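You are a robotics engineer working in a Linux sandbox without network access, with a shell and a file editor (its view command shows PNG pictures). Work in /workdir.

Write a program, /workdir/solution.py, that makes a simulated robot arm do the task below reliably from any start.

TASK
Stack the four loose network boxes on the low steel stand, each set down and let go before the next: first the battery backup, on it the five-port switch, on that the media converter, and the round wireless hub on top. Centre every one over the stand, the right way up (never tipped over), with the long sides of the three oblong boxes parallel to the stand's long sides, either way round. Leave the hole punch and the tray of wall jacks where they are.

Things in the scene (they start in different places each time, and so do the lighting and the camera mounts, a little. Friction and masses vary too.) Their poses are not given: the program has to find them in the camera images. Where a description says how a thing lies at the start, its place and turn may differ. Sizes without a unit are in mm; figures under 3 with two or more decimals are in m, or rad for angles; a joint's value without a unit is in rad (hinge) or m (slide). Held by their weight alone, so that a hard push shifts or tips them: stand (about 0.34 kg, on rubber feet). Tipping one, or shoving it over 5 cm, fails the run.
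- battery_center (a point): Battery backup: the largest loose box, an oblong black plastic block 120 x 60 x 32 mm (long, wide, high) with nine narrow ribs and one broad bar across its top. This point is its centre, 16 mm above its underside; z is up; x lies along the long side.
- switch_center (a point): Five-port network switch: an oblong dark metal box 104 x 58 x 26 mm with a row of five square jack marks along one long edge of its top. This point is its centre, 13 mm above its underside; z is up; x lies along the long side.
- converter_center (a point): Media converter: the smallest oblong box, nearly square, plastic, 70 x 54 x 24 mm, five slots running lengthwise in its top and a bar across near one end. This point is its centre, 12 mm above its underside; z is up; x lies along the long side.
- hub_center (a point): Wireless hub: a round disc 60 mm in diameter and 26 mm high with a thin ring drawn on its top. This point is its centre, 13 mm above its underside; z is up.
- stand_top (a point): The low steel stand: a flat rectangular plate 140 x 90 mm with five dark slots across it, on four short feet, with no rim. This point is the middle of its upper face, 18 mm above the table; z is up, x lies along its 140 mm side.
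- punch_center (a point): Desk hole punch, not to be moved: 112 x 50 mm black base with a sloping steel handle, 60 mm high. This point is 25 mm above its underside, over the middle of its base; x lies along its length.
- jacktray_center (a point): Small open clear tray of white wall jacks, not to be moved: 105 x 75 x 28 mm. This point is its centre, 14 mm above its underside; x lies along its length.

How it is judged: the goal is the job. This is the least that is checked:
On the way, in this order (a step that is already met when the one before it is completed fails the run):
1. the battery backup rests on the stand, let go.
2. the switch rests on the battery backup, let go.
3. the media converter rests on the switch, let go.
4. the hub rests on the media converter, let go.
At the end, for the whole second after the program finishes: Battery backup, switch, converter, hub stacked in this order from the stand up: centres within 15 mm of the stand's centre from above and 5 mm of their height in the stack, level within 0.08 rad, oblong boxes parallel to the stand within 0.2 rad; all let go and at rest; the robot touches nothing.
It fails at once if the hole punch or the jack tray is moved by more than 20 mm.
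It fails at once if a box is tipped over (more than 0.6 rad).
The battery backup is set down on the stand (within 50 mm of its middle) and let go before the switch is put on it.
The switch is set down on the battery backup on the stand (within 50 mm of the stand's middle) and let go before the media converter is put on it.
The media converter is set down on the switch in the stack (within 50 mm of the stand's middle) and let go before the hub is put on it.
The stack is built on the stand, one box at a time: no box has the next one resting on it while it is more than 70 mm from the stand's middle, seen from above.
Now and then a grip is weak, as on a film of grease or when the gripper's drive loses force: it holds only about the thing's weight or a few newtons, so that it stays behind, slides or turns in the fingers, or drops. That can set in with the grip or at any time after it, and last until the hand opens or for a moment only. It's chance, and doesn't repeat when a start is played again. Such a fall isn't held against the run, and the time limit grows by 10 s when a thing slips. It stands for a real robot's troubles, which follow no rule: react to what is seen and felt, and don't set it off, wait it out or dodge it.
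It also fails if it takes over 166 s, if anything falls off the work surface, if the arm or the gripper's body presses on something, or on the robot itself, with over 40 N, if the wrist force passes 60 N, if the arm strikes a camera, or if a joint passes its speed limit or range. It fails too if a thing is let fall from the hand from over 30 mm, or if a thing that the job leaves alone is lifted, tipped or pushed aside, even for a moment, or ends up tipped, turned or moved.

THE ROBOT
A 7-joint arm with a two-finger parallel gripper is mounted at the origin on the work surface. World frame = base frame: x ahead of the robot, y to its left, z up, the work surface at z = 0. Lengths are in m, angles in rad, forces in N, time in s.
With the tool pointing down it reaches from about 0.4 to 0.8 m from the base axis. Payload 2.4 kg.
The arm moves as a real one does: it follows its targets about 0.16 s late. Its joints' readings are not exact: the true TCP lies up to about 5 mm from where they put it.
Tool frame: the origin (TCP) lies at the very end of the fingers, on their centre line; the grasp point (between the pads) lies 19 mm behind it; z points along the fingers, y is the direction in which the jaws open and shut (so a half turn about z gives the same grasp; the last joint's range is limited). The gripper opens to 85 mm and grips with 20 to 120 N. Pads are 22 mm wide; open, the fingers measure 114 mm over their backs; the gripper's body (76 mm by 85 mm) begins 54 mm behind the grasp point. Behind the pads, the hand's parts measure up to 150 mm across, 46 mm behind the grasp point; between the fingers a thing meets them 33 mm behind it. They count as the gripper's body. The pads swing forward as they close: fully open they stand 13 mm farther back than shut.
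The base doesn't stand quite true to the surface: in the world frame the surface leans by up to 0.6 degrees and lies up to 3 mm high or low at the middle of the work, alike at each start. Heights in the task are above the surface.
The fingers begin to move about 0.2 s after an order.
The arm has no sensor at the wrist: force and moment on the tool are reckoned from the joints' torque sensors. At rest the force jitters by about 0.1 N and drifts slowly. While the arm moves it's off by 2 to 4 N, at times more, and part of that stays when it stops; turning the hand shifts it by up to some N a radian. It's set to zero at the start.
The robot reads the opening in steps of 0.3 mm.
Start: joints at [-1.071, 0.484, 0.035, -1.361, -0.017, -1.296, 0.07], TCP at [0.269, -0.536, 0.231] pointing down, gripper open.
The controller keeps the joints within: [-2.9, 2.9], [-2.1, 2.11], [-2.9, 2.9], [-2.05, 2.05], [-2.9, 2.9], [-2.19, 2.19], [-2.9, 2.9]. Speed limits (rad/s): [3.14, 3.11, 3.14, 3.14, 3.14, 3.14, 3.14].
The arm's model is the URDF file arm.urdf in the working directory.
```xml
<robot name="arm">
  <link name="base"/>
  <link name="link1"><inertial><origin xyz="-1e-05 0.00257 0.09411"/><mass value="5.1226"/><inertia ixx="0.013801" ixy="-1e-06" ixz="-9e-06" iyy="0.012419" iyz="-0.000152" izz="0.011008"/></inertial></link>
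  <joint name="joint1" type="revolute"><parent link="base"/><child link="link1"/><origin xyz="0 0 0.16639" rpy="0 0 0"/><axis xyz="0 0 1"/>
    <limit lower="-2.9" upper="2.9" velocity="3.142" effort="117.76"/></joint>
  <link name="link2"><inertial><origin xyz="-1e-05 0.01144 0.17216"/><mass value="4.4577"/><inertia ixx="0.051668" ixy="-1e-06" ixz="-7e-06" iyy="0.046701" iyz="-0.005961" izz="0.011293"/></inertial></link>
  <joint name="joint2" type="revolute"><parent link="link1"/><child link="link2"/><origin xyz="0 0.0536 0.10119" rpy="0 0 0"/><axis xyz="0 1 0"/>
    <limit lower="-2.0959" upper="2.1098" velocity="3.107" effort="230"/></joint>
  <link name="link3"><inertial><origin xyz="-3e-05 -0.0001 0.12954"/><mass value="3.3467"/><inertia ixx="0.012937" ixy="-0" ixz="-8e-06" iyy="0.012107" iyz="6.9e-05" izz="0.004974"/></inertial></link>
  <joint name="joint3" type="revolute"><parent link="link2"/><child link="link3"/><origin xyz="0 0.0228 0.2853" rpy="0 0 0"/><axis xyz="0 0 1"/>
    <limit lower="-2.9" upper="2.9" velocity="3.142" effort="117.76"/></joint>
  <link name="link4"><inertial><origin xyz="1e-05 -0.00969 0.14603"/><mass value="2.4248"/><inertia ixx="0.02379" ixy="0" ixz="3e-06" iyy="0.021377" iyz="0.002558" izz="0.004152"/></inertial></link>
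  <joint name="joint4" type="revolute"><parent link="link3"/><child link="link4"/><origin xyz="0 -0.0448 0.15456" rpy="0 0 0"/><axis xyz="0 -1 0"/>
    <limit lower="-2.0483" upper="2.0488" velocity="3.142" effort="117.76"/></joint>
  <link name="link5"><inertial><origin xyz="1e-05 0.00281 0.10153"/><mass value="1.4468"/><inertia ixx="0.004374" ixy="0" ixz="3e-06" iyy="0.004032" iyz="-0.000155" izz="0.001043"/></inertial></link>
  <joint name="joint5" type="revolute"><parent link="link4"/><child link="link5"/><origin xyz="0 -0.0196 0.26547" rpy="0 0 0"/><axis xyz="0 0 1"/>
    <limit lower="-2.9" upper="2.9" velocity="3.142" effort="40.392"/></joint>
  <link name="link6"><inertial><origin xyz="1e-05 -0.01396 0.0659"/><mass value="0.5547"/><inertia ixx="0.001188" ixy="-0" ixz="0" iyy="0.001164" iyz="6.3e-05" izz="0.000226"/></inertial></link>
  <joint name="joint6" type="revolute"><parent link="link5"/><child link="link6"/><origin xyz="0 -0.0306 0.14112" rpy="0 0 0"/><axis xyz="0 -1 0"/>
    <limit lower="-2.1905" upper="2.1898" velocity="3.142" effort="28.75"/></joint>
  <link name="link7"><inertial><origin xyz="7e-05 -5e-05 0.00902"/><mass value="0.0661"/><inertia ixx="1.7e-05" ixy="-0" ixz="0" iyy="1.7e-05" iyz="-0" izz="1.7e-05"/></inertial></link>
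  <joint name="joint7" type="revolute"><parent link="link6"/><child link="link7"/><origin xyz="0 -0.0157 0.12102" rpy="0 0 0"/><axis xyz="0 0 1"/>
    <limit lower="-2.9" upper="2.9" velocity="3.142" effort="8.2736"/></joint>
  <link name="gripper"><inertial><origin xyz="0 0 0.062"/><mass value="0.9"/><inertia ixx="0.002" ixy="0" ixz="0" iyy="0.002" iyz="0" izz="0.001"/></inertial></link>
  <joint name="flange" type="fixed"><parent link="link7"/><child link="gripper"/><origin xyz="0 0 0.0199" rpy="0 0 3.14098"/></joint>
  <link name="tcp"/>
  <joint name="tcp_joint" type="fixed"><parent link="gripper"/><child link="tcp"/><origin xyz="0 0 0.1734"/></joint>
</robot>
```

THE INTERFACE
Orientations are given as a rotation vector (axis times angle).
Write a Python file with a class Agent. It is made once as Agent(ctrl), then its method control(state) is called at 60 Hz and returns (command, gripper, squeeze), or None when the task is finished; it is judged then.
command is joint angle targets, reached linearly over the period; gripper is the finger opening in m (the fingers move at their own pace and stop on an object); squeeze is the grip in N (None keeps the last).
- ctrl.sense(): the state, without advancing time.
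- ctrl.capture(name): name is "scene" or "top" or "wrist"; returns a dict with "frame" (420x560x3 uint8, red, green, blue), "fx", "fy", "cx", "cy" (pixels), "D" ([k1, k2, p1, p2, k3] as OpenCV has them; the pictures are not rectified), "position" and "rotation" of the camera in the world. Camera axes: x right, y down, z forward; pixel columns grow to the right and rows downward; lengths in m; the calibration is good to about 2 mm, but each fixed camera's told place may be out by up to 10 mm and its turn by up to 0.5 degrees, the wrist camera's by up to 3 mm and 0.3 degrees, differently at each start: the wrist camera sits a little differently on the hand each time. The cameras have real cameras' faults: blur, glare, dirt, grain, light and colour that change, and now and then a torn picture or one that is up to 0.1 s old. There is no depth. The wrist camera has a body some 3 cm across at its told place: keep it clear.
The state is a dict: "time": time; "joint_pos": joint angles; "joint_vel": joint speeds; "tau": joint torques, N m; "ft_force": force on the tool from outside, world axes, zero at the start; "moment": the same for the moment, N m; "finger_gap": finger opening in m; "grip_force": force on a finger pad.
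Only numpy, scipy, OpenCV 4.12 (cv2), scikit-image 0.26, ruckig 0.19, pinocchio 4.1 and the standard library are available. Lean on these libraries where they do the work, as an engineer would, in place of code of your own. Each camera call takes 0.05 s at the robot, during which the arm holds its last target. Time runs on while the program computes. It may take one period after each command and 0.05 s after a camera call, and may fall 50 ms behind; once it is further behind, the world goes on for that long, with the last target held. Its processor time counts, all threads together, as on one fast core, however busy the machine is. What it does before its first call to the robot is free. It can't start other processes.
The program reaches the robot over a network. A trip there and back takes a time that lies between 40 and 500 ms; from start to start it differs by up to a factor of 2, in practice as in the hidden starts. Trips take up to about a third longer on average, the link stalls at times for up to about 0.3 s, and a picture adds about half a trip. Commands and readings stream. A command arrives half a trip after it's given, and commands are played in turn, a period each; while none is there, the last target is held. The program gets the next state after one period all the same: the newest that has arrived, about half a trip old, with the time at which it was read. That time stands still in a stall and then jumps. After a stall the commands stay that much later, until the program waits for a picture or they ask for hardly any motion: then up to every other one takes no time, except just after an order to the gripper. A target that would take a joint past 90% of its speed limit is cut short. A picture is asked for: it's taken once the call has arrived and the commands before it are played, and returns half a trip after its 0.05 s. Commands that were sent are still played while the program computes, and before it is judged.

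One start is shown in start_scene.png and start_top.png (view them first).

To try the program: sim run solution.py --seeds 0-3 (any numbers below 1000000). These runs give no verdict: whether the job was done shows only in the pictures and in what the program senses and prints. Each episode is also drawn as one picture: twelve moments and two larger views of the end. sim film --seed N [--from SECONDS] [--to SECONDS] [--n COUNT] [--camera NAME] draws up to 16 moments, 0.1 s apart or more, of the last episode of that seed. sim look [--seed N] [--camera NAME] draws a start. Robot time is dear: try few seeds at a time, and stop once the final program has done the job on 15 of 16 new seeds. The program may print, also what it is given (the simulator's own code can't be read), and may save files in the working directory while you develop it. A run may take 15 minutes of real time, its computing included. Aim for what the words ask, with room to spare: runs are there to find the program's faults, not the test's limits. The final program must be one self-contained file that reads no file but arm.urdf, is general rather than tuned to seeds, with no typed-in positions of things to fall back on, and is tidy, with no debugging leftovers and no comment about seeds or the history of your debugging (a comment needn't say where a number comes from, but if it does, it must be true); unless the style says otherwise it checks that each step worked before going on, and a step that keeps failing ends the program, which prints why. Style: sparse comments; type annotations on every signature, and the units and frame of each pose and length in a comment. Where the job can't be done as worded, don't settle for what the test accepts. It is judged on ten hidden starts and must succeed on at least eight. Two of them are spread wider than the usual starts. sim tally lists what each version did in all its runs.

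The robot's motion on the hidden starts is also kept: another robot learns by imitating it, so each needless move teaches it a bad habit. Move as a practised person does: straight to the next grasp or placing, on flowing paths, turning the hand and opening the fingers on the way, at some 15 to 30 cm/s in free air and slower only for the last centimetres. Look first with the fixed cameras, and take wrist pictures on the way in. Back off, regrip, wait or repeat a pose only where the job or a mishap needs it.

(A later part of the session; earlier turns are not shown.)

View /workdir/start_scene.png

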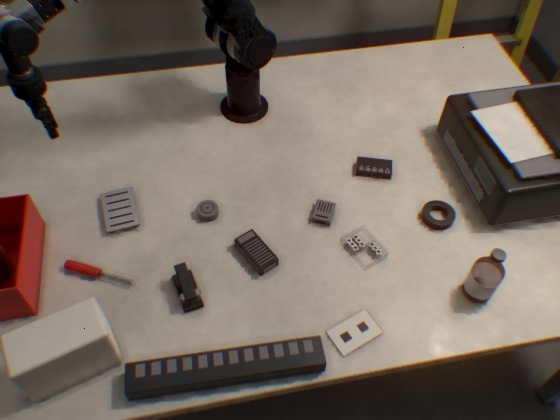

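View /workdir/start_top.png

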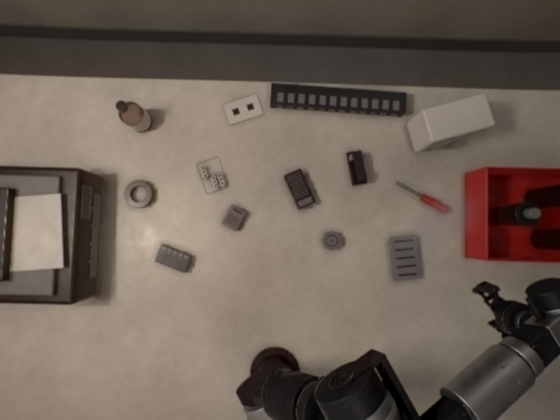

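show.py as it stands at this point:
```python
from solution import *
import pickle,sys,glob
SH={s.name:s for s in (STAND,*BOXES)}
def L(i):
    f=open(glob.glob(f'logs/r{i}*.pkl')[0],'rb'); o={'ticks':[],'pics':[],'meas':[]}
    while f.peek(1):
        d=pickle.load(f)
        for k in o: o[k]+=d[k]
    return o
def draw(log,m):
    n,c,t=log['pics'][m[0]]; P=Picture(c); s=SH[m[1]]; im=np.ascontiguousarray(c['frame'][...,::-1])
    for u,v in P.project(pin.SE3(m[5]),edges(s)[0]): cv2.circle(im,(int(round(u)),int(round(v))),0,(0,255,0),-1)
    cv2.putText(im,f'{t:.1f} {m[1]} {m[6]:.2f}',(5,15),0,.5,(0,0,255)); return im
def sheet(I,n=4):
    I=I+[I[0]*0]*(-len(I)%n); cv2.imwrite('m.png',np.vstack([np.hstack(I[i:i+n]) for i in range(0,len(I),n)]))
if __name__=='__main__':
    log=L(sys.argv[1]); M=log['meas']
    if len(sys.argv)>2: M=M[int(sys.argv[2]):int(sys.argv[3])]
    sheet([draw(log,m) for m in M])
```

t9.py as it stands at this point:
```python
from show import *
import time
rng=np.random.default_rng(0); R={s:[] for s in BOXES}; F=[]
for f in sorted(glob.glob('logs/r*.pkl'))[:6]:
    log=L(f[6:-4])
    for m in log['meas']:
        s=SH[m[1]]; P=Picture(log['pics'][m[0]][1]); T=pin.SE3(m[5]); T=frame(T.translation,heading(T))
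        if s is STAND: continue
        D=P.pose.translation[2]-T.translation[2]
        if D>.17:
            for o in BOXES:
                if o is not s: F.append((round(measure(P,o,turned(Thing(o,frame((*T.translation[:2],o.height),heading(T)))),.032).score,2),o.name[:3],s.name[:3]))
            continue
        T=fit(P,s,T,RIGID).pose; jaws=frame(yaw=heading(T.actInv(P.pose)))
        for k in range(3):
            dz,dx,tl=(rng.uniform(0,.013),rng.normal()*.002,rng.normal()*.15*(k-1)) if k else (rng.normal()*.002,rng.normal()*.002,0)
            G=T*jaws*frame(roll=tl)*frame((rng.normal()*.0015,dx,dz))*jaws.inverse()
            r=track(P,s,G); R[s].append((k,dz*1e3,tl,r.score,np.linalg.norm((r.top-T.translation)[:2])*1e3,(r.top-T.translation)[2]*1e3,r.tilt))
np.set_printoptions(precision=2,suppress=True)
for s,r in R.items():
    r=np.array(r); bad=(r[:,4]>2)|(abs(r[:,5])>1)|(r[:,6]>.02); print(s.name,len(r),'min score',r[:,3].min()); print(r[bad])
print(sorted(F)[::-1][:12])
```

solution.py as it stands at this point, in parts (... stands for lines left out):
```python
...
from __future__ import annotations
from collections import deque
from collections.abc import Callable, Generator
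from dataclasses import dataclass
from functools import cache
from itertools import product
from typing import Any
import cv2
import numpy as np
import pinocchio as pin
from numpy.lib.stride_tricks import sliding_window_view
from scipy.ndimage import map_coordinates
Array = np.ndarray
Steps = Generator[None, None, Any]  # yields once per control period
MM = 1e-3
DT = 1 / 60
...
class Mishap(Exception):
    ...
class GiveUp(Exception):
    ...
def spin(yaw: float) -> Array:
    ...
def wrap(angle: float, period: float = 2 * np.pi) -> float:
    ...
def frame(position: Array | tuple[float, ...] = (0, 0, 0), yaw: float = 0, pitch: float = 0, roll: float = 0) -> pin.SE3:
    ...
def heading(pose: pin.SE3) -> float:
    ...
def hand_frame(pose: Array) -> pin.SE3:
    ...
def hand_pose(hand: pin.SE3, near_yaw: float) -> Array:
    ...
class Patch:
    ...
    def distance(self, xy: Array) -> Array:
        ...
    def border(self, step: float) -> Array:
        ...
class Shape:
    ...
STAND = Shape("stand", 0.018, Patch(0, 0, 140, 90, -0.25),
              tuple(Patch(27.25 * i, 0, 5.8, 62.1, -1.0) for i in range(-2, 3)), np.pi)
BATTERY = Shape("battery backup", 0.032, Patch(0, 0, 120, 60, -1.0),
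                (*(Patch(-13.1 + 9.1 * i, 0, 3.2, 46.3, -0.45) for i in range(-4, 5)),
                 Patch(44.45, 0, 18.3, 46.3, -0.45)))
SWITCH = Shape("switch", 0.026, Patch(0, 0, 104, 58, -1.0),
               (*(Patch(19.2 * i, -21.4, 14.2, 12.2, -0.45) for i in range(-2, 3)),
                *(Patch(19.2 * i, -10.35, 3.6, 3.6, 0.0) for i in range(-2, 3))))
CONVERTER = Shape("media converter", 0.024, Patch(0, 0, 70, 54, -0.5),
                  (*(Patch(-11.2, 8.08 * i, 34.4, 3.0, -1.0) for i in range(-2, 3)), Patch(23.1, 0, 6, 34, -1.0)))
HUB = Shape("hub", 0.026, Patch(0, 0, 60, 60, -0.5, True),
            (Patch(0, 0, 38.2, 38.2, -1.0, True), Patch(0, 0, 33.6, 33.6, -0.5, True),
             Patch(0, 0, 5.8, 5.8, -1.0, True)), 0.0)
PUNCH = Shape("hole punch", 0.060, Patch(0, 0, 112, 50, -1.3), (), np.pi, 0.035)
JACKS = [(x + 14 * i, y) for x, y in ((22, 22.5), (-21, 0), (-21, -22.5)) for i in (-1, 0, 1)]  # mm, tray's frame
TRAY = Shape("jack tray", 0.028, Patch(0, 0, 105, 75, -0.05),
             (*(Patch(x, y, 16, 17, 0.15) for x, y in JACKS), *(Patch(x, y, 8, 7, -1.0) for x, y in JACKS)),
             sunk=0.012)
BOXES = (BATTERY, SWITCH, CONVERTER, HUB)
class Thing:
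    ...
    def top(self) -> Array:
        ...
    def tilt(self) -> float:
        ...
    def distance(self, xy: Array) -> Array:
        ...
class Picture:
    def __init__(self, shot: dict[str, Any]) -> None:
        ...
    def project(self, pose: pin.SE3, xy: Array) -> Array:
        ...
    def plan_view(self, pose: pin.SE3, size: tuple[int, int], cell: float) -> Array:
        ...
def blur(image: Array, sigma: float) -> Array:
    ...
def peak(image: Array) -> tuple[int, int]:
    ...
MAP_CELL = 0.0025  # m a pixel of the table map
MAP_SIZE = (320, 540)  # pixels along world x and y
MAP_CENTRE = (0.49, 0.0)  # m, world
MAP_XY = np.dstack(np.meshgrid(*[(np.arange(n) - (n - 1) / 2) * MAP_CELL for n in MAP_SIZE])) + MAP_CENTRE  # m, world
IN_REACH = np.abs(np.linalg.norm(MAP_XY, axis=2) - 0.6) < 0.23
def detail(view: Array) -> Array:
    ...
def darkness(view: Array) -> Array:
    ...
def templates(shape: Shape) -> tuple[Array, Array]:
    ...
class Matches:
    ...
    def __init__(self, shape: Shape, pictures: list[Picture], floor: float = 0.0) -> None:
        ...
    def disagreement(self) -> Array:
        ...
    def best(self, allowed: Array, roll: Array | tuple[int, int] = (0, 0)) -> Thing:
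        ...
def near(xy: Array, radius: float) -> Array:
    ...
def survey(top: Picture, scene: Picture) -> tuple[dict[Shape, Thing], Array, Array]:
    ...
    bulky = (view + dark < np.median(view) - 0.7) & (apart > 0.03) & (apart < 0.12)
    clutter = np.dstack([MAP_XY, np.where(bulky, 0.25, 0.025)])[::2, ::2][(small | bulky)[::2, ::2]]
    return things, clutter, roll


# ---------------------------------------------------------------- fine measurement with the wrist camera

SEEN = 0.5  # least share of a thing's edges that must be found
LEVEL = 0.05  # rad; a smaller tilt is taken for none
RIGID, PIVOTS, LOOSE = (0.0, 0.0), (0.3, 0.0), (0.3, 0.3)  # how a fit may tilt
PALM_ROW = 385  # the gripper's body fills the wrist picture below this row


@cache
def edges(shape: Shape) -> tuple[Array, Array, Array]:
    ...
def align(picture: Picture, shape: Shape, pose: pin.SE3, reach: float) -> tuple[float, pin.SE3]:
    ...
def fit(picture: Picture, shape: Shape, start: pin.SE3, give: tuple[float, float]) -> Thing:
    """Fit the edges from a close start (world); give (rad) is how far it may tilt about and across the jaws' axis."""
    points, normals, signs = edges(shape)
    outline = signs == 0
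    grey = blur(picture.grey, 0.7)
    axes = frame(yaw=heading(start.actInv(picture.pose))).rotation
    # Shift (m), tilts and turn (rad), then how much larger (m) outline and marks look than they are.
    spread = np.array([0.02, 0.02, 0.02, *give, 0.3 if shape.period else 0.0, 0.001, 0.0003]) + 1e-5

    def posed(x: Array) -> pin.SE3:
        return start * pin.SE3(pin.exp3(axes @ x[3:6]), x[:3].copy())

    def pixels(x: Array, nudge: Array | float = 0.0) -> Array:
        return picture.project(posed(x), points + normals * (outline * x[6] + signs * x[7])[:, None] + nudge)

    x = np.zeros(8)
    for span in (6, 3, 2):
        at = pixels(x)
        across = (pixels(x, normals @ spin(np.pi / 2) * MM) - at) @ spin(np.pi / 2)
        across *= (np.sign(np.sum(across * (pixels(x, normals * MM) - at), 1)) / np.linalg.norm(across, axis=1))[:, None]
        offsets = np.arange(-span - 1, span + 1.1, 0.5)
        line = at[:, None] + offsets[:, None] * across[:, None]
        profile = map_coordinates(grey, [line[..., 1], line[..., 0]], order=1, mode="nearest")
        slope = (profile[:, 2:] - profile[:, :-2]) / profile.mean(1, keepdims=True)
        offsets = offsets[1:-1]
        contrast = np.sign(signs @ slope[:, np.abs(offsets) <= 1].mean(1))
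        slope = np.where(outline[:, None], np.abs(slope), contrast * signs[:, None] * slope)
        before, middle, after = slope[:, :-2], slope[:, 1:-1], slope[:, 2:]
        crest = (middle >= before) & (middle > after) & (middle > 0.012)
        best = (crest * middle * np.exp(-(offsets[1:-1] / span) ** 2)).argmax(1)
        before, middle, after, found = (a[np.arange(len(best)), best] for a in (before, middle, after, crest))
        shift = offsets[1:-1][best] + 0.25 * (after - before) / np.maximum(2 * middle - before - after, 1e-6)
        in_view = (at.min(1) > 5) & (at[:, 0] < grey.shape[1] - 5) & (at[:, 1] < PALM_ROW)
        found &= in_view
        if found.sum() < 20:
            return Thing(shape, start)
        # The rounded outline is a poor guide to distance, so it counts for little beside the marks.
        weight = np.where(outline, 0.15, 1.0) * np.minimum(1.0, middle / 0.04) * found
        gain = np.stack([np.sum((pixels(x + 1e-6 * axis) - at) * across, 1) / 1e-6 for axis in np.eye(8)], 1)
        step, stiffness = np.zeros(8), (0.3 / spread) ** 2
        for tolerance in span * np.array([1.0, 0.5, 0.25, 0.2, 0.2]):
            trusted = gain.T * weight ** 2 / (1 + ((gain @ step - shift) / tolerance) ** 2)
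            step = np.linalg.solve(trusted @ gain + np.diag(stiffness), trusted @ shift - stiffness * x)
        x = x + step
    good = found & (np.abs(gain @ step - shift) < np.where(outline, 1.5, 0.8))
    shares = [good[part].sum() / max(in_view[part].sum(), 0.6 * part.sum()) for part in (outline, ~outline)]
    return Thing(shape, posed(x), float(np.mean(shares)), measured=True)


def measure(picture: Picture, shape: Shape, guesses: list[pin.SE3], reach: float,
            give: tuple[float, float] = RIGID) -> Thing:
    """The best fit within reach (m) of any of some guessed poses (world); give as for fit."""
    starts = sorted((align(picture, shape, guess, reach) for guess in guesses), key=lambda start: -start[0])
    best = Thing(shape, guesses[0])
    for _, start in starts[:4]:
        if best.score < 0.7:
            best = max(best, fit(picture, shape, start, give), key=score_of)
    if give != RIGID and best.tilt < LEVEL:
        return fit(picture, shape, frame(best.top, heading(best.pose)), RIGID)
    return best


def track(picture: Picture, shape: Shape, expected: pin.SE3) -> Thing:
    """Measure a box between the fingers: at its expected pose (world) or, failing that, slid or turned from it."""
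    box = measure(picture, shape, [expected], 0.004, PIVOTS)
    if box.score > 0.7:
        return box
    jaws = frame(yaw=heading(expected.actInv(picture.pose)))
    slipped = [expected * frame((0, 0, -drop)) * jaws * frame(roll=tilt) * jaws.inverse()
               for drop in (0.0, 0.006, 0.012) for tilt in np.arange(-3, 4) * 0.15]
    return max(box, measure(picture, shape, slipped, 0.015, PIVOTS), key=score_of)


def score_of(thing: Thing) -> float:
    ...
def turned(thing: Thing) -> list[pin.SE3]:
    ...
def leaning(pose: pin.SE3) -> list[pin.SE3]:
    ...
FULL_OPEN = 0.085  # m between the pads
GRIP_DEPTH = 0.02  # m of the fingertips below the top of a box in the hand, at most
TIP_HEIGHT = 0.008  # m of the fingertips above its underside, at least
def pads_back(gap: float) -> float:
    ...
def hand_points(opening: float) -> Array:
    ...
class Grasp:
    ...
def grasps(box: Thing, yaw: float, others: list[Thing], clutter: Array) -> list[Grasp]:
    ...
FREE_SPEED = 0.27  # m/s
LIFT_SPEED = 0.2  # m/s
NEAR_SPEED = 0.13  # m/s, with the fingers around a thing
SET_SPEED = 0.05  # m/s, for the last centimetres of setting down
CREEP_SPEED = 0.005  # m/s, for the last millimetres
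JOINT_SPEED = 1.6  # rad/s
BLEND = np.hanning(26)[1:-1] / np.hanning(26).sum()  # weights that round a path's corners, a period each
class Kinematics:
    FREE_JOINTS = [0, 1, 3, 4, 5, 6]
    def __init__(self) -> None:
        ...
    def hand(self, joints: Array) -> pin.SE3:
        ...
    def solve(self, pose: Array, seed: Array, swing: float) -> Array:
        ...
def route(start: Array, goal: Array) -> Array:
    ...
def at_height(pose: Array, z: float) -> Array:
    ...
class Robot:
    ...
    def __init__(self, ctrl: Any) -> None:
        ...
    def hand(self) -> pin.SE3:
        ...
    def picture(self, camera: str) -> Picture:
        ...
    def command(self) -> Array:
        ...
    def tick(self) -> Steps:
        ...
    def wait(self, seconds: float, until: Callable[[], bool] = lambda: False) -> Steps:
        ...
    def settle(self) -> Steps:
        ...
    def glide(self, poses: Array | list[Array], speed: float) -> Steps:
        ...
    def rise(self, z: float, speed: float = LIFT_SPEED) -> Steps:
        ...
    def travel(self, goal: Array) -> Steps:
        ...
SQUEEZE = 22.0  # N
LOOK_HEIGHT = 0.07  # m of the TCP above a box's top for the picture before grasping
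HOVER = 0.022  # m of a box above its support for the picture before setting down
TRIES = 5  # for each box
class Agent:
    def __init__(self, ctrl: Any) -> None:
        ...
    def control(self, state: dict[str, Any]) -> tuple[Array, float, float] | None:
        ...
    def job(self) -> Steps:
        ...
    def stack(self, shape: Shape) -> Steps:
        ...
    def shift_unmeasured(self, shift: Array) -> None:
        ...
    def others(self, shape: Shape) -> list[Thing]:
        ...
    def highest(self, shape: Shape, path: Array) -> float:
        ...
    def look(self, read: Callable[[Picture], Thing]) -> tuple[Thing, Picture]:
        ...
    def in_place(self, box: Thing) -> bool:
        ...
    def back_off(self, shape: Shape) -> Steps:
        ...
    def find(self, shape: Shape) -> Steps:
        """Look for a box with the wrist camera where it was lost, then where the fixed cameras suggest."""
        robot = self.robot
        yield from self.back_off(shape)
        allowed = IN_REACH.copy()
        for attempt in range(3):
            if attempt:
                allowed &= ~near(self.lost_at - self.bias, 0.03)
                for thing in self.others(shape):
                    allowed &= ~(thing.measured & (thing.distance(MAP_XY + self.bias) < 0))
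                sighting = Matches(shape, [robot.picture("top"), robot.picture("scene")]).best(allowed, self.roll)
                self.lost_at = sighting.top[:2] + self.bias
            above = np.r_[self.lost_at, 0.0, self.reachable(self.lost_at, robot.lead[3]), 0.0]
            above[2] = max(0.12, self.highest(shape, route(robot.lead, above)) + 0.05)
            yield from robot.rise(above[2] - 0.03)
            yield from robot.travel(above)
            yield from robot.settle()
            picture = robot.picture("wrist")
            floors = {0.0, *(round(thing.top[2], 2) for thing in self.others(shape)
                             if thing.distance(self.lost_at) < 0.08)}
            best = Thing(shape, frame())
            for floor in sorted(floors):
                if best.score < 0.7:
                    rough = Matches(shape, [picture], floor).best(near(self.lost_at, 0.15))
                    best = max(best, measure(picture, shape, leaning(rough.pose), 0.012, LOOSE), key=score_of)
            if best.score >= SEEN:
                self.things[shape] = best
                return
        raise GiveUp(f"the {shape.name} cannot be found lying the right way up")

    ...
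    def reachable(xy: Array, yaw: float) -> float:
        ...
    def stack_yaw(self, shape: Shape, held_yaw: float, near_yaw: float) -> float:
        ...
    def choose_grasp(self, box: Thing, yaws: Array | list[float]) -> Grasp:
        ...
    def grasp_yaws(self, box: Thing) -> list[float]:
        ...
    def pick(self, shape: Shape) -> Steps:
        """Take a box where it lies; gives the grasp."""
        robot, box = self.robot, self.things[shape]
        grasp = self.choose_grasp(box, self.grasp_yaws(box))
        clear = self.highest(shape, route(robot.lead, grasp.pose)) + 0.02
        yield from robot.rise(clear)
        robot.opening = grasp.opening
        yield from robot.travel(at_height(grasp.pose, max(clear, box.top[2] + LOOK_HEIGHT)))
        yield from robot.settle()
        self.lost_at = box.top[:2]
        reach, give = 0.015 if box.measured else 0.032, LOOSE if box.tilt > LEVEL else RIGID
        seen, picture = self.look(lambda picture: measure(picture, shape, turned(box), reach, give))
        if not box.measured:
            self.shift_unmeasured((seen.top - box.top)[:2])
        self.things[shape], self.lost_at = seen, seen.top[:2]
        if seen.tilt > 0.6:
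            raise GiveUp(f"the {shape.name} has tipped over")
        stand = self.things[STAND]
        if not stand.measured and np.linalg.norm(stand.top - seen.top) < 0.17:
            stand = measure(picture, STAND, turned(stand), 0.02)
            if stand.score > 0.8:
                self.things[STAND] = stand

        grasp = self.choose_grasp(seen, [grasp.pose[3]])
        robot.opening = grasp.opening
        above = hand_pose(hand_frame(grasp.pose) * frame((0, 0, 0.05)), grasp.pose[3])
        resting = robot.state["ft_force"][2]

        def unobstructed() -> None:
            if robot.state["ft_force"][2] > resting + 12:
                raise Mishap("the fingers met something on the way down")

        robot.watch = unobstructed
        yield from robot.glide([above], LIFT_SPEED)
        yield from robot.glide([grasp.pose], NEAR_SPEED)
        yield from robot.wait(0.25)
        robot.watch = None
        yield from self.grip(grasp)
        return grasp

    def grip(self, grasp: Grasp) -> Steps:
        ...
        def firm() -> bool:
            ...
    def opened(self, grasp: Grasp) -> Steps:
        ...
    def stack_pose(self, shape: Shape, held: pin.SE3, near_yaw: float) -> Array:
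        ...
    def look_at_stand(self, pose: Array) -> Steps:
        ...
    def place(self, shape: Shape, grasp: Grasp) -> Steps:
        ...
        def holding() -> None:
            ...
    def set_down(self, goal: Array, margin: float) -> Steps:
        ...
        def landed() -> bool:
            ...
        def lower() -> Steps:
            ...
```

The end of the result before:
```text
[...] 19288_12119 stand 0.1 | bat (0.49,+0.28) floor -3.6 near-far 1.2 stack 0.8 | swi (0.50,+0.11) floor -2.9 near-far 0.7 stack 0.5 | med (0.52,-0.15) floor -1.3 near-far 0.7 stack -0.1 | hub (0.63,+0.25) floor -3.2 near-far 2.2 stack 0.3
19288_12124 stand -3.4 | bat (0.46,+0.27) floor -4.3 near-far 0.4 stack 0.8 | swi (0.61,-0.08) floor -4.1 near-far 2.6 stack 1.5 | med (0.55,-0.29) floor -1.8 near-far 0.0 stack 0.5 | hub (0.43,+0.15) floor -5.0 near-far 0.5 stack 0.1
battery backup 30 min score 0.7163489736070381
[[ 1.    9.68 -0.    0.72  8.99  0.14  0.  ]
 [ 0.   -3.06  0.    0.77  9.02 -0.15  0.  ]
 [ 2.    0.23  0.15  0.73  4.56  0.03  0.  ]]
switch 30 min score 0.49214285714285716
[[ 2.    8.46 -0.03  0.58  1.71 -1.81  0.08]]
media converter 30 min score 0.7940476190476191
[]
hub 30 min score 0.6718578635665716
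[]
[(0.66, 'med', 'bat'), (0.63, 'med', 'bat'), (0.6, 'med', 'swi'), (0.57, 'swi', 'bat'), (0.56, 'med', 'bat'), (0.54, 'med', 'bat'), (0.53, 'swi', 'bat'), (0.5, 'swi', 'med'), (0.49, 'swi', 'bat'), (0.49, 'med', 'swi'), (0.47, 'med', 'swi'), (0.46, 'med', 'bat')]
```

```bash
cd /workdir; cat > t10.py <<'E'
import pickle,glob,sys,numpy as np,types
src=open('solution.py').read().replace("    return Thing(shape, posed(x), float(np.mean(shares)), measured=True)","    t=Thing(shape, posed(x), float(np.mean(shares)), measured=True); t.D=dict(locals()); return t")
M=types.ModuleType('solution'); sys.modules['solution']=M; exec(src,M.__dict__)
from show import *
def feats(r,z):
    if not hasattr(r,'D'): return [0]*8
    D=r.D; o=D['outline']; v=D['in_view']; out=[r.score]
    for th in (0.03,0.06):
        g=D['good']&(D['middle']>th); out.append(np.mean([g[p].sum()/max(v[p].sum(),.6*p.sum()) for p in (o,~o)]))
    at=D['pixels'](D['x']); G=np.log(D['grey']); gx,gy=[map_coordinates(cv2.Sobel(G,5,*k,scale=1/8),at.T[::-1],order=1) for k in((1,0),(0,1))]
    al=(gx*D['across'][:,0]+gy*D['across'][:,1])/np.sqrt(gx**2+gy**2+.015**2)
    a=abs((al*D['signs'])[v&~o].mean()); b=(al**2)[v&o].mean()
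    return out+[a,b,(a+b)/2,D['good'][o&v].mean(),abs(r.top[2]-z)*1e3]
Tr=[];F=[];Al=[]
for f in sorted(glob.glob('logs/r*.pkl')):
    log=L(f[6:-4])
    for m in log['meas']:
        s=SH[m[1]]; P=Picture(log['pics'][m[0]][1]); T=pin.SE3(m[5]); T=frame(T.translation,heading(T))
        Tr.append(feats(fit(P,s,T,RIGID),T.translation[2]))
        if s is STAND: continue
        if P.pose.translation[2]-T.translation[2]>.17:
            for o in BOXES:
                if o is not s: F.append(feats(measure(P,o,turned(Thing(o,frame((*T.translation[:2],o.height),heading(T)))),.032),o.height))
        elif s is BATTERY:
            Al.append(np.array(Tr[-1])-np.max([feats(fit(P,s,T*frame((d,0,0)),RIGID),0) for d in(-.0091,.0091)],0))
np.set_printoptions(precision=2,suppress=True)
print('true low\n',np.sort(Tr,0)[:6]); print('false high\n',np.sort(F,0)[-6:]); print('alias margin\n',np.sort(Al,0)[:4]); F=np.array(F); print(F[np.argsort(-F[:,0])[:10]])
E
python t10.py
```

```text
true low
 [[0.52 0.49 0.3  0.66 0.43 0.71 0.3  0.02]
 [0.57 0.55 0.4  0.7  0.43 0.71 0.43 0.05]
 [0.59 0.55 0.47 0.73 0.46 0.72 0.5  0.12]
 [0.62 0.55 0.51 0.82 0.47 0.73 0.55 0.14]
 [0.66 0.65 0.54 0.84 0.57 0.73 0.57 0.16]
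 [0.71 0.65 0.57 0.84 0.63 0.77 0.58 0.18]]
false high
 [[ 0.54  0.42  0.4   0.32  0.72  0.49  0.67 17.6 ]
 [ 0.56  0.44  0.41  0.32  0.73  0.53  0.73 18.24]
 [ 0.57  0.45  0.43  0.34  0.76  0.53  0.77 18.26]
 [ 0.6   0.46  0.45  0.37  0.78  0.54  0.83 18.84]
 [ 0.63  0.6   0.49  0.37  0.91  0.58  0.98 19.4 ]
 [ 0.66  0.61  0.52  0.38  0.91  0.59  1.   19.72]]
alias margin
 [[  0.04   0.06   0.02  -0.    -0.     0.01   0.04 -79.26]
 [  0.06   0.06   0.05  -0.     0.03   0.02   0.06 -78.77]
 [  0.07   0.09   0.05   0.     0.04   0.02   0.1  -76.92]
 [  0.11   0.13   0.08   0.     0.05   0.02   0.11 -74.96]]
[[ 0.66  0.6   0.52  0.26  0.91  0.58  1.   10.79]
 [ 0.63  0.61  0.49  0.26  0.91  0.59  0.98 10.5 ]
 [ 0.6   0.4   0.32  0.37  0.68  0.53  0.73 12.28]
 [ 0.57  0.46  0.41  0.28  0.55  0.42  0.66  7.91]
 [ 0.56  0.44  0.43  0.17  0.67  0.42  0.83 15.06]
 [ 0.54  0.41  0.39  0.29  0.63  0.46  0.77 11.5 ]
 [ 0.53  0.45  0.45  0.32  0.59  0.45  0.6  11.17]
 [ 0.5   0.35  0.31  0.29  0.66  0.47  0.62 12.88]
 [ 0.49  0.33  0.26  0.25  0.63  0.44  0.67  7.85]
 [ 0.49  0.42  0.33  0.3   0.78  0.54  0.59 10.05]]
```

```bash
cd /workdir; cat > ed.py <<'E'
class Ed:
    def __init__(s,f='solution.py'): s.f=f; s.s=open(f).read()
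    def rep(s,a,b):
        assert s.s.count(a)==1,a
        s.s=s.s.replace(a,b)
    def between(s,a,b,new):
        i=s.s.index(a); j=s.s.index(b,i); s.s=s.s[:i]+new+s.s[j:]
    def save(s): open(s.f,'w').write(s.s)
E
python - <<'E'
from ed import Ed
e=Ed()
e.between("    good = found &","def measure(",'''
    # The score: do the marks' edges run the right way, and is the outline there?
    at = pixels(x).T[::-1]
    gradient = np.stack([map_coordinates(cv2.Sobel(grey, cv2.CV_32F, *order, scale=1 / 8) / grey, at, order=1)
                         for order in ((1, 0), (0, 1))], 1)
    agreement = signs * np.sum(gradient * across, 1) / np.sqrt(np.sum(gradient ** 2, 1) + 0.015 ** 2)
    on_edge = found & (np.abs(gain @ step - shift) < 1.5)
    marks, rim = (abs(values[part & in_view].sum()) / max(np.sum(part & in_view), 0.5 * part.sum())
                  for values, part in ((agreement, ~outline), (on_edge, outline)))
    # Glare can hide the marks; then a whole outline at the expected distance will do.
    score = max(0.7 * marks + 0.3 * rim, 0.65 * rim * (abs(x[2]) < 0.007))
    return Thing(shape, posed(x), float(score), measured=True)


''')
e.rep("SEEN = 0.5  # least share of a thing's edges that must be found","SEEN, SURE = 0.52, 0.7  # scores at which a fit is believed, and at which no better one is looked for")
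e.rep("        if best.score < 0.7:\n            best = max(best, fit","        if best.score < SURE:\n            best = max(best, fit")
e.rep("    if box.score > 0.7:","    if box.score > SURE:")
e.rep("                if best.score < 0.7:","                if best.score < SURE:")
e.rep("    return max(box, measure(picture, shape, slipped, 0.015, PIVOTS), key=score_of)","    moved = measure(picture, shape, slipped, 0.015, PIVOTS)\n    return moved if moved.score > box.score + 0.05 else box")
e.rep("if stand.score > 0.8:","if stand.score > 0.85:")
e.save()
E
python t9.py; python mkdev.py; sim run dev.py --seeds 3,6,7,8 || sim run dev.py --seeds 6-9
```

```text
battery backup 30 min score 0.7019180419736737
[[ 1.   11.23 -0.    0.7   6.44  0.08  0.  ]
 [ 1.    9.68 -0.    0.76  8.99  0.14  0.  ]
 [ 2.    9.12 -0.03  0.73  8.89  0.27  0.  ]
 [ 0.   -3.06  0.    0.83  9.02 -0.15  0.  ]
 [ 2.    0.23  0.15  0.8   4.56  0.03  0.  ]]
switch 30 min score 0.6072216971116
[[ 2.   10.57  0.04  0.8  18.96  0.34  0.  ]
 [ 2.    6.07 -0.22  0.75  0.33  0.31  0.11]]
media converter 30 min score 0.7020194700263652
[[ 1.   12.47  0.    0.75  1.92 -1.08  0.21]
 [ 1.   10.79 -0.    0.74  1.93 -1.21  0.21]
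 [ 2.    8.48 -0.13  0.74  2.01 -1.36  0.21]
 [ 1.   12.88  0.    0.7   0.74  2.89  0.18]
 [ 1.   10.12  0.    0.74  0.73  2.1   0.15]]
hub 30 min score 0.8213742441396619
[]
[(0.48, 'med', 'swi'), (0.48, 'med', 'bat'), (0.48, 'med', 'bat'), (0.45, 'swi', 'bat'), (0.43, 'med', 'swi'), (0.43, 'med', 'bat'), (0.43, 'bat', 'swi'), (0.42, 'swi', 'bat'), (0.42, 'med', 'bat'), (0.41, 'med', 'swi'), (0.41, 'bat', 'swi'), (0.4, 'swi', 'bat')]
seed 3: ran (38.15 s, 1.36 s of it while the program computed)
  peaks (forces smoothed over 0.04 s; joint_speed as a share of its limit): {'wrist_N': 15.94, 'joint_speed': 0.25}
  printed:
    log 19789_18498 t0 1.6667
      t3.8 batter sc0.92 top[ 520.9 -215.2   31.9] d[-6.6  2.3 -0.1] yaw2.168 tilt0.000 cpu0.06
    5.7 s, battery backup: it slipped out of the fingers
      t6.5 batter sc0.82 top[ 533.9 -239.    33.1] d[ 0.1 -0.2  1.1] yaw-0.973 tilt0.000 cpu0.08
      t7.4 batter sc0.78 top[ 533.8 -237.9   34. ] d[-0.   1.1  0.9] yaw-0.969 tilt0.000 cpu0.04
      t10.6 stand sc0.78 top[460.1  25.6  20.3] d[ 1.8 -1.7  2.3] yaw2.992 tilt0.000 cpu0.03
      t11.8 batter sc0.62 top[458.   24.7  72.6] d[-1.3 -0.9 -6.4] yaw-0.150 tilt0.157 cpu0.03
      t11.8 batter sc0.66 top[450.8  22.9  63.3] d[ -8.4  -2.7 -15.7] yaw-0.151 tilt0.073 cpu0.21
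      set 1.86s z-goal -0.8 lead -0.8 dF 3.9 gap 59.3 gf 31
      t13.8 batter sc0.74 top[459.9  25.6  51.3] d[-0.2 -0.1 -0.1] yaw-0.150 tilt0.000 cpu0.05
      t16.3 switch sc0.93 top[ 494.5 -357.9   28.7] d[-1.4  2.3  2.7] yaw1.888 tilt0.000 cpu0.03
      t20.0 switch sc0.85 top[460.9  21.3 102.5] d[-0.6 -1.4 -1.1] yaw2.982 tilt0.000 cpu0.04
      set 1.38s z-goal -0.1 lead -0.1 dF 3.2 gap 57.5 gf 26
      t21.6 switch sc0.84 top[460.4  25.5  77.2] d[ 0.1 -0.   0.1] yaw2.993 tilt0.000 cpu0.04
      t23.6 media  sc0.89 top[592.3 320.8  22.8] d[ 7.8 -6.4 -1.2] yaw0.985 tilt0.000 cpu0.04
      t27.3 media  sc0.93 top[463.1  28.2 127.7] d[ 0.  -1.3  0.3] yaw-0.130 tilt0.000 cpu0.05
      set 1.48s z-goal -0.4 lead -0.4 dF 3.5 gap 53.4 gf 26
      t28.9 media  sc0.90 top[460.2  25.7 100.5] d[-0.1 -0.  -0.1] yaw-0.149 tilt0.000 cpu0.05
      t30.7 hub sc0.94 top[440.6 281.8  23.2] d[-4.2  3.6 -2.8] yaw-0.000 tilt0.000 cpu0.02
      t34.4 hub sc0.92 top[460.5  29.6 153.7] d[ 0.2 -1.4  1.2] yaw-0.000 tilt0.000 cpu0.05
      set 1.41s z-goal 0.2 lead 0.2 dF 4.7 gap 59.1 gf 24
      t36.0 hub sc0.90 top[460.3  25.6 126.6] d[-0.  0.  0.] yaw0.000 tilt0.000 cpu0.06
    done: all four boxes are stacked
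seed 6: ran (38.84 s, 1.08 s of it while the program computed)
  peaks (forces smoothed over 0.04 s; joint_speed as a share of its limit): {'wrist_N': 17.51, 'joint_speed': 0.43}
  printed:
    log 19804_18500 t0 1.575
      t5.8 batter sc0.92 top[550.  366.5  30.5] d[ 0.  -2.3 -1.5] yaw2.352 tilt0.000 cpu0.07
      t10.9 stand sc0.70 top[ 409.9 -409.9   20. ] d[-7.7  1.2  2. ] yaw-0.056 tilt0.000 cpu0.09
      t12.1 batter sc0.86 top[ 410.4 -411.    75.7] d[ 0.6 -2.1 -2.6] yaw3.088 tilt0.000 cpu0.05
      set 1.46s z-goal 1.8 lead 1.8 dF 3.5 gap 59.3 gf 34
      t13.9 batter sc0.84 top[ 410.  -410.4   53.2] d[-0.3 -0.1 -0.4] yaw3.087 tilt0.000 cpu0.04
      t15.9 switch sc0.90 top[ 398.2 -126.7   26.6] d[-6.8  1.8  0.6] yaw-0.775 tilt0.000 cpu0.04
      t19.5 switch sc0.88 top[ 408.3 -407.1  104.5] d[ 0.7 -1.8  0.6] yaw-0.081 tilt0.000 cpu0.04
      set 1.66s z-goal 0.0 lead 0.0 dF 3.5 gap 57.5 gf 25
      t21.4 switch sc0.93 top[ 409.9 -410.4   79.2] d[ 0.1 -0.1  0.1] yaw-0.055 tilt0.000 cpu0.04
      t23.5 media  sc0.91 top[517.5 -78.8  24.5] d[1.8 0.4 0.5] yaw2.019 tilt0.000 cpu0.04
      t27.4 media  sc0.88 top[ 411.8 -407.   123.6] d[ 0.4 -2.2 -4.9] yaw3.066 tilt0.066 cpu0.02
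      set 1.54s z-goal -0.4 lead -0.4 dF 5.3 gap 53.4 gf 28
      t29.0 media  sc0.91 top[ 410.4 -410.3  102.8] d[ 0.  -0.   0.1] yaw3.086 tilt0.000 cpu0.04
      t31.0 hub sc0.93 top[ 593.3 -152.3   27.5] d[ 0.8 -3.4  1.5] yaw-0.000 tilt0.000 cpu0.03
      t34.9 hub sc0.92 top[ 410.8 -408.5  154.2] d[-0.1 -2.1  0.3] yaw-0.005 tilt0.000 cpu0.04
      set 1.35s z-goal 0.4 lead 0.4 dF 3.1 gap 59.1 gf 24
      t36.7 hub sc0.93 top[ 410.1 -410.1  129.3] d[ 0.1 -0.   0.2] yaw0.000 tilt0.000 cpu0.05
    done: all four boxes are stacked
seed 7: ran (35.48 s, 0.99 s of it while the program computed)
  peaks (forces smoothed over 0.04 s; joint_speed as a share of its limit): {'wrist_N': 12.22, 'joint_speed': 0.49}
  printed:
    log 19817_18503 t0 1.6417
      t4.3 batter sc0.99 top[ 636.4 -147.8   33.6] d[ 1.4 -9.   1.6] yaw0.663 tilt0.000 cpu0.06
      t7.4 stand sc0.99 top[644.7 125.4  18.1] d[3.3 0.6 0.1] yaw0.334 tilt0.000 cpu0.04
      t8.6 batter sc0.93 top[643.7 124.8  75.1] d[-0.  -0.3 -0.8] yaw0.337 tilt0.000 cpu0.04
      set 1.60s z-goal 0.8 lead 0.8 dF 3.8 gap 59.6 gf 27
      t10.4 batter sc0.89 top[645.1 125.4  50.8] d[-0.  -0.1 -0.1] yaw0.333 tilt0.000 cpu0.07
      t13.2 switch sc0.97 top[ 465.5 -284.3   24.5] d[-0.9  0.9 -1.5] yaw1.567 tilt0.000 cpu0.04
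      t17.4 switch sc0.89 top[644.  123.5 105.5] d[1.1 0.4 2.2] yaw0.347 tilt0.000 cpu0.04
      set 1.57s z-goal 0.4 lead 0.4 dF 2.3 gap 57.5 gf 26
      t19.2 switch sc0.93 top[645.5 125.3  77.1] d[ 0.1 -0.1  0. ] yaw0.333 tilt0.000 cpu0.04
      t21.1 media  sc0.96 top[629.  295.9  22.3] d[ 6.   2.8 -1.7] yaw-1.021 tilt0.000 cpu0.05
      t24.8 media  sc0.91 top[645.7 128.5 128.3] d[ 0.4 -0.3  0.1] yaw0.296 tilt0.000 cpu0.03
      set 1.74s z-goal -0.4 lead -0.4 dF 5.0 gap 53.4 gf 26
      t26.7 media  sc0.93 top[645.6 125.5 100.6] d[0.3 0.  0.1] yaw0.335 tilt0.000 cpu0.05
      t28.1 hub sc0.96 top[526.7 205.6  23.9] d[-2.4 -2.8 -2.1] yaw-0.000 tilt0.000 cpu0.03
      t31.4 hub sc0.90 top[641.  127.9 152.4] d[ 0.6 -0.2  0.7] yaw-0.003 tilt0.000 cpu0.05
      set 1.49s z-goal 0.1 lead 0.1 dF 3.2 gap 59.1 gf 24
      t33.2 hub sc0.91 top[645.3 125.3 126.8] d[0.2 0.  0.1] yaw-0.000 tilt0.000 cpu0.04
    done: all four boxes are stacked
seed 8: ran (39.78 s, 1.1 s of it while the program computed)
  peaks (forces smoothed over 0.04 s; joint_speed as a share of its limit): {'wrist_N': 14.43, 'joint_speed': 0.5}
  printed:
    log 19814_18506 t0 1.7167
      t4.4 batter sc0.90 top[ 636.6 -227.5   31.9] d[-10.9   1.2  -0.1] yaw1.875 tilt0.000 cpu0.08
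      t7.7 stand sc0.68 top[ 482.2 -391.4   19.5] d[-1.8  1.2  1.5] yaw0.089 tilt0.000 cpu0.09
      t8.8 batter sc0.93 top[ 481.4 -389.6   77.5] d[0.4 0.1 1.2] yaw-3.056 tilt0.000 cpu0.05
      set 1.62s z-goal 0.7 lead 0.7 dF 3.4 gap 59.6 gf 27
      t10.7 batter sc0.93 top[ 482.5 -391.6   52. ] d[-0.  -0.1 -0.2] yaw-3.053 tilt0.000 cpu0.06
      t12.8 switch sc0.91 top[ 411.4 -105.8   24.1] d[-0.1 -0.8 -1.9] yaw-0.298 tilt0.000 cpu0.04
      t16.4 switch sc0.70 top[ 480.2 -387.4  104.9] d[0.6 0.  2.1] yaw0.079 tilt0.000 cpu0.04
      set 1.43s z-goal 0.6 lead 0.6 dF 4.5 gap 57.5 gf 24
      t18.1 switch sc0.74 top[ 482.4 -391.7   78.6] d[-0.  -0.1  0. ] yaw0.091 tilt0.000 cpu0.04
      t21.7 media  sc0.90 top[391.1 290.9  22.1] d[ 4.7 -3.3 -1.9] yaw-1.674 tilt0.000 cpu0.03
      t26.9 media  sc0.89 top[ 480.8 -385.8  126.3] d[-0.1 -0.  -0.2] yaw-3.046 tilt0.000 cpu0.05
      set 1.66s z-goal -0.3 lead -0.3 dF 4.2 gap 53.4 gf 24
      t28.7 media  sc0.88 top[ 482.4 -391.8  101.9] d[-0.1 -0.1 -0.2] yaw-3.054 tilt0.000 cpu0.04
      t31.3 hub sc0.96 top[458.6  98.2  23.8] d[-5.  -0.2 -2.2] yaw-0.000 tilt0.000 cpu0.02
      t35.9 hub sc0.93 top[ 480.8 -386.6  153.2] d[-0.1 -0.1  0.7] yaw-0.004 tilt0.000 cpu0.06
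      set 1.53s z-goal -0.3 lead -0.3 dF 4.5 gap 59.1 gf 24
      t37.6 hub sc0.93 top[ 482.4 -391.5  127.5] d[ 0.  -0.1  0. ] yaw-0.000 tilt0.000 cpu0.03
    done: all four boxes are stacked
seed 3 drawn, picture: /workdir/pics/film_31_3.png
seed 6 drawn, picture: /workdir/pics/film_31_6.png
seed 7 drawn, picture: /workdir/pics/film_31_7.png
seed 8 drawn, picture: /workdir/pics/film_31_8.png
4 run
```

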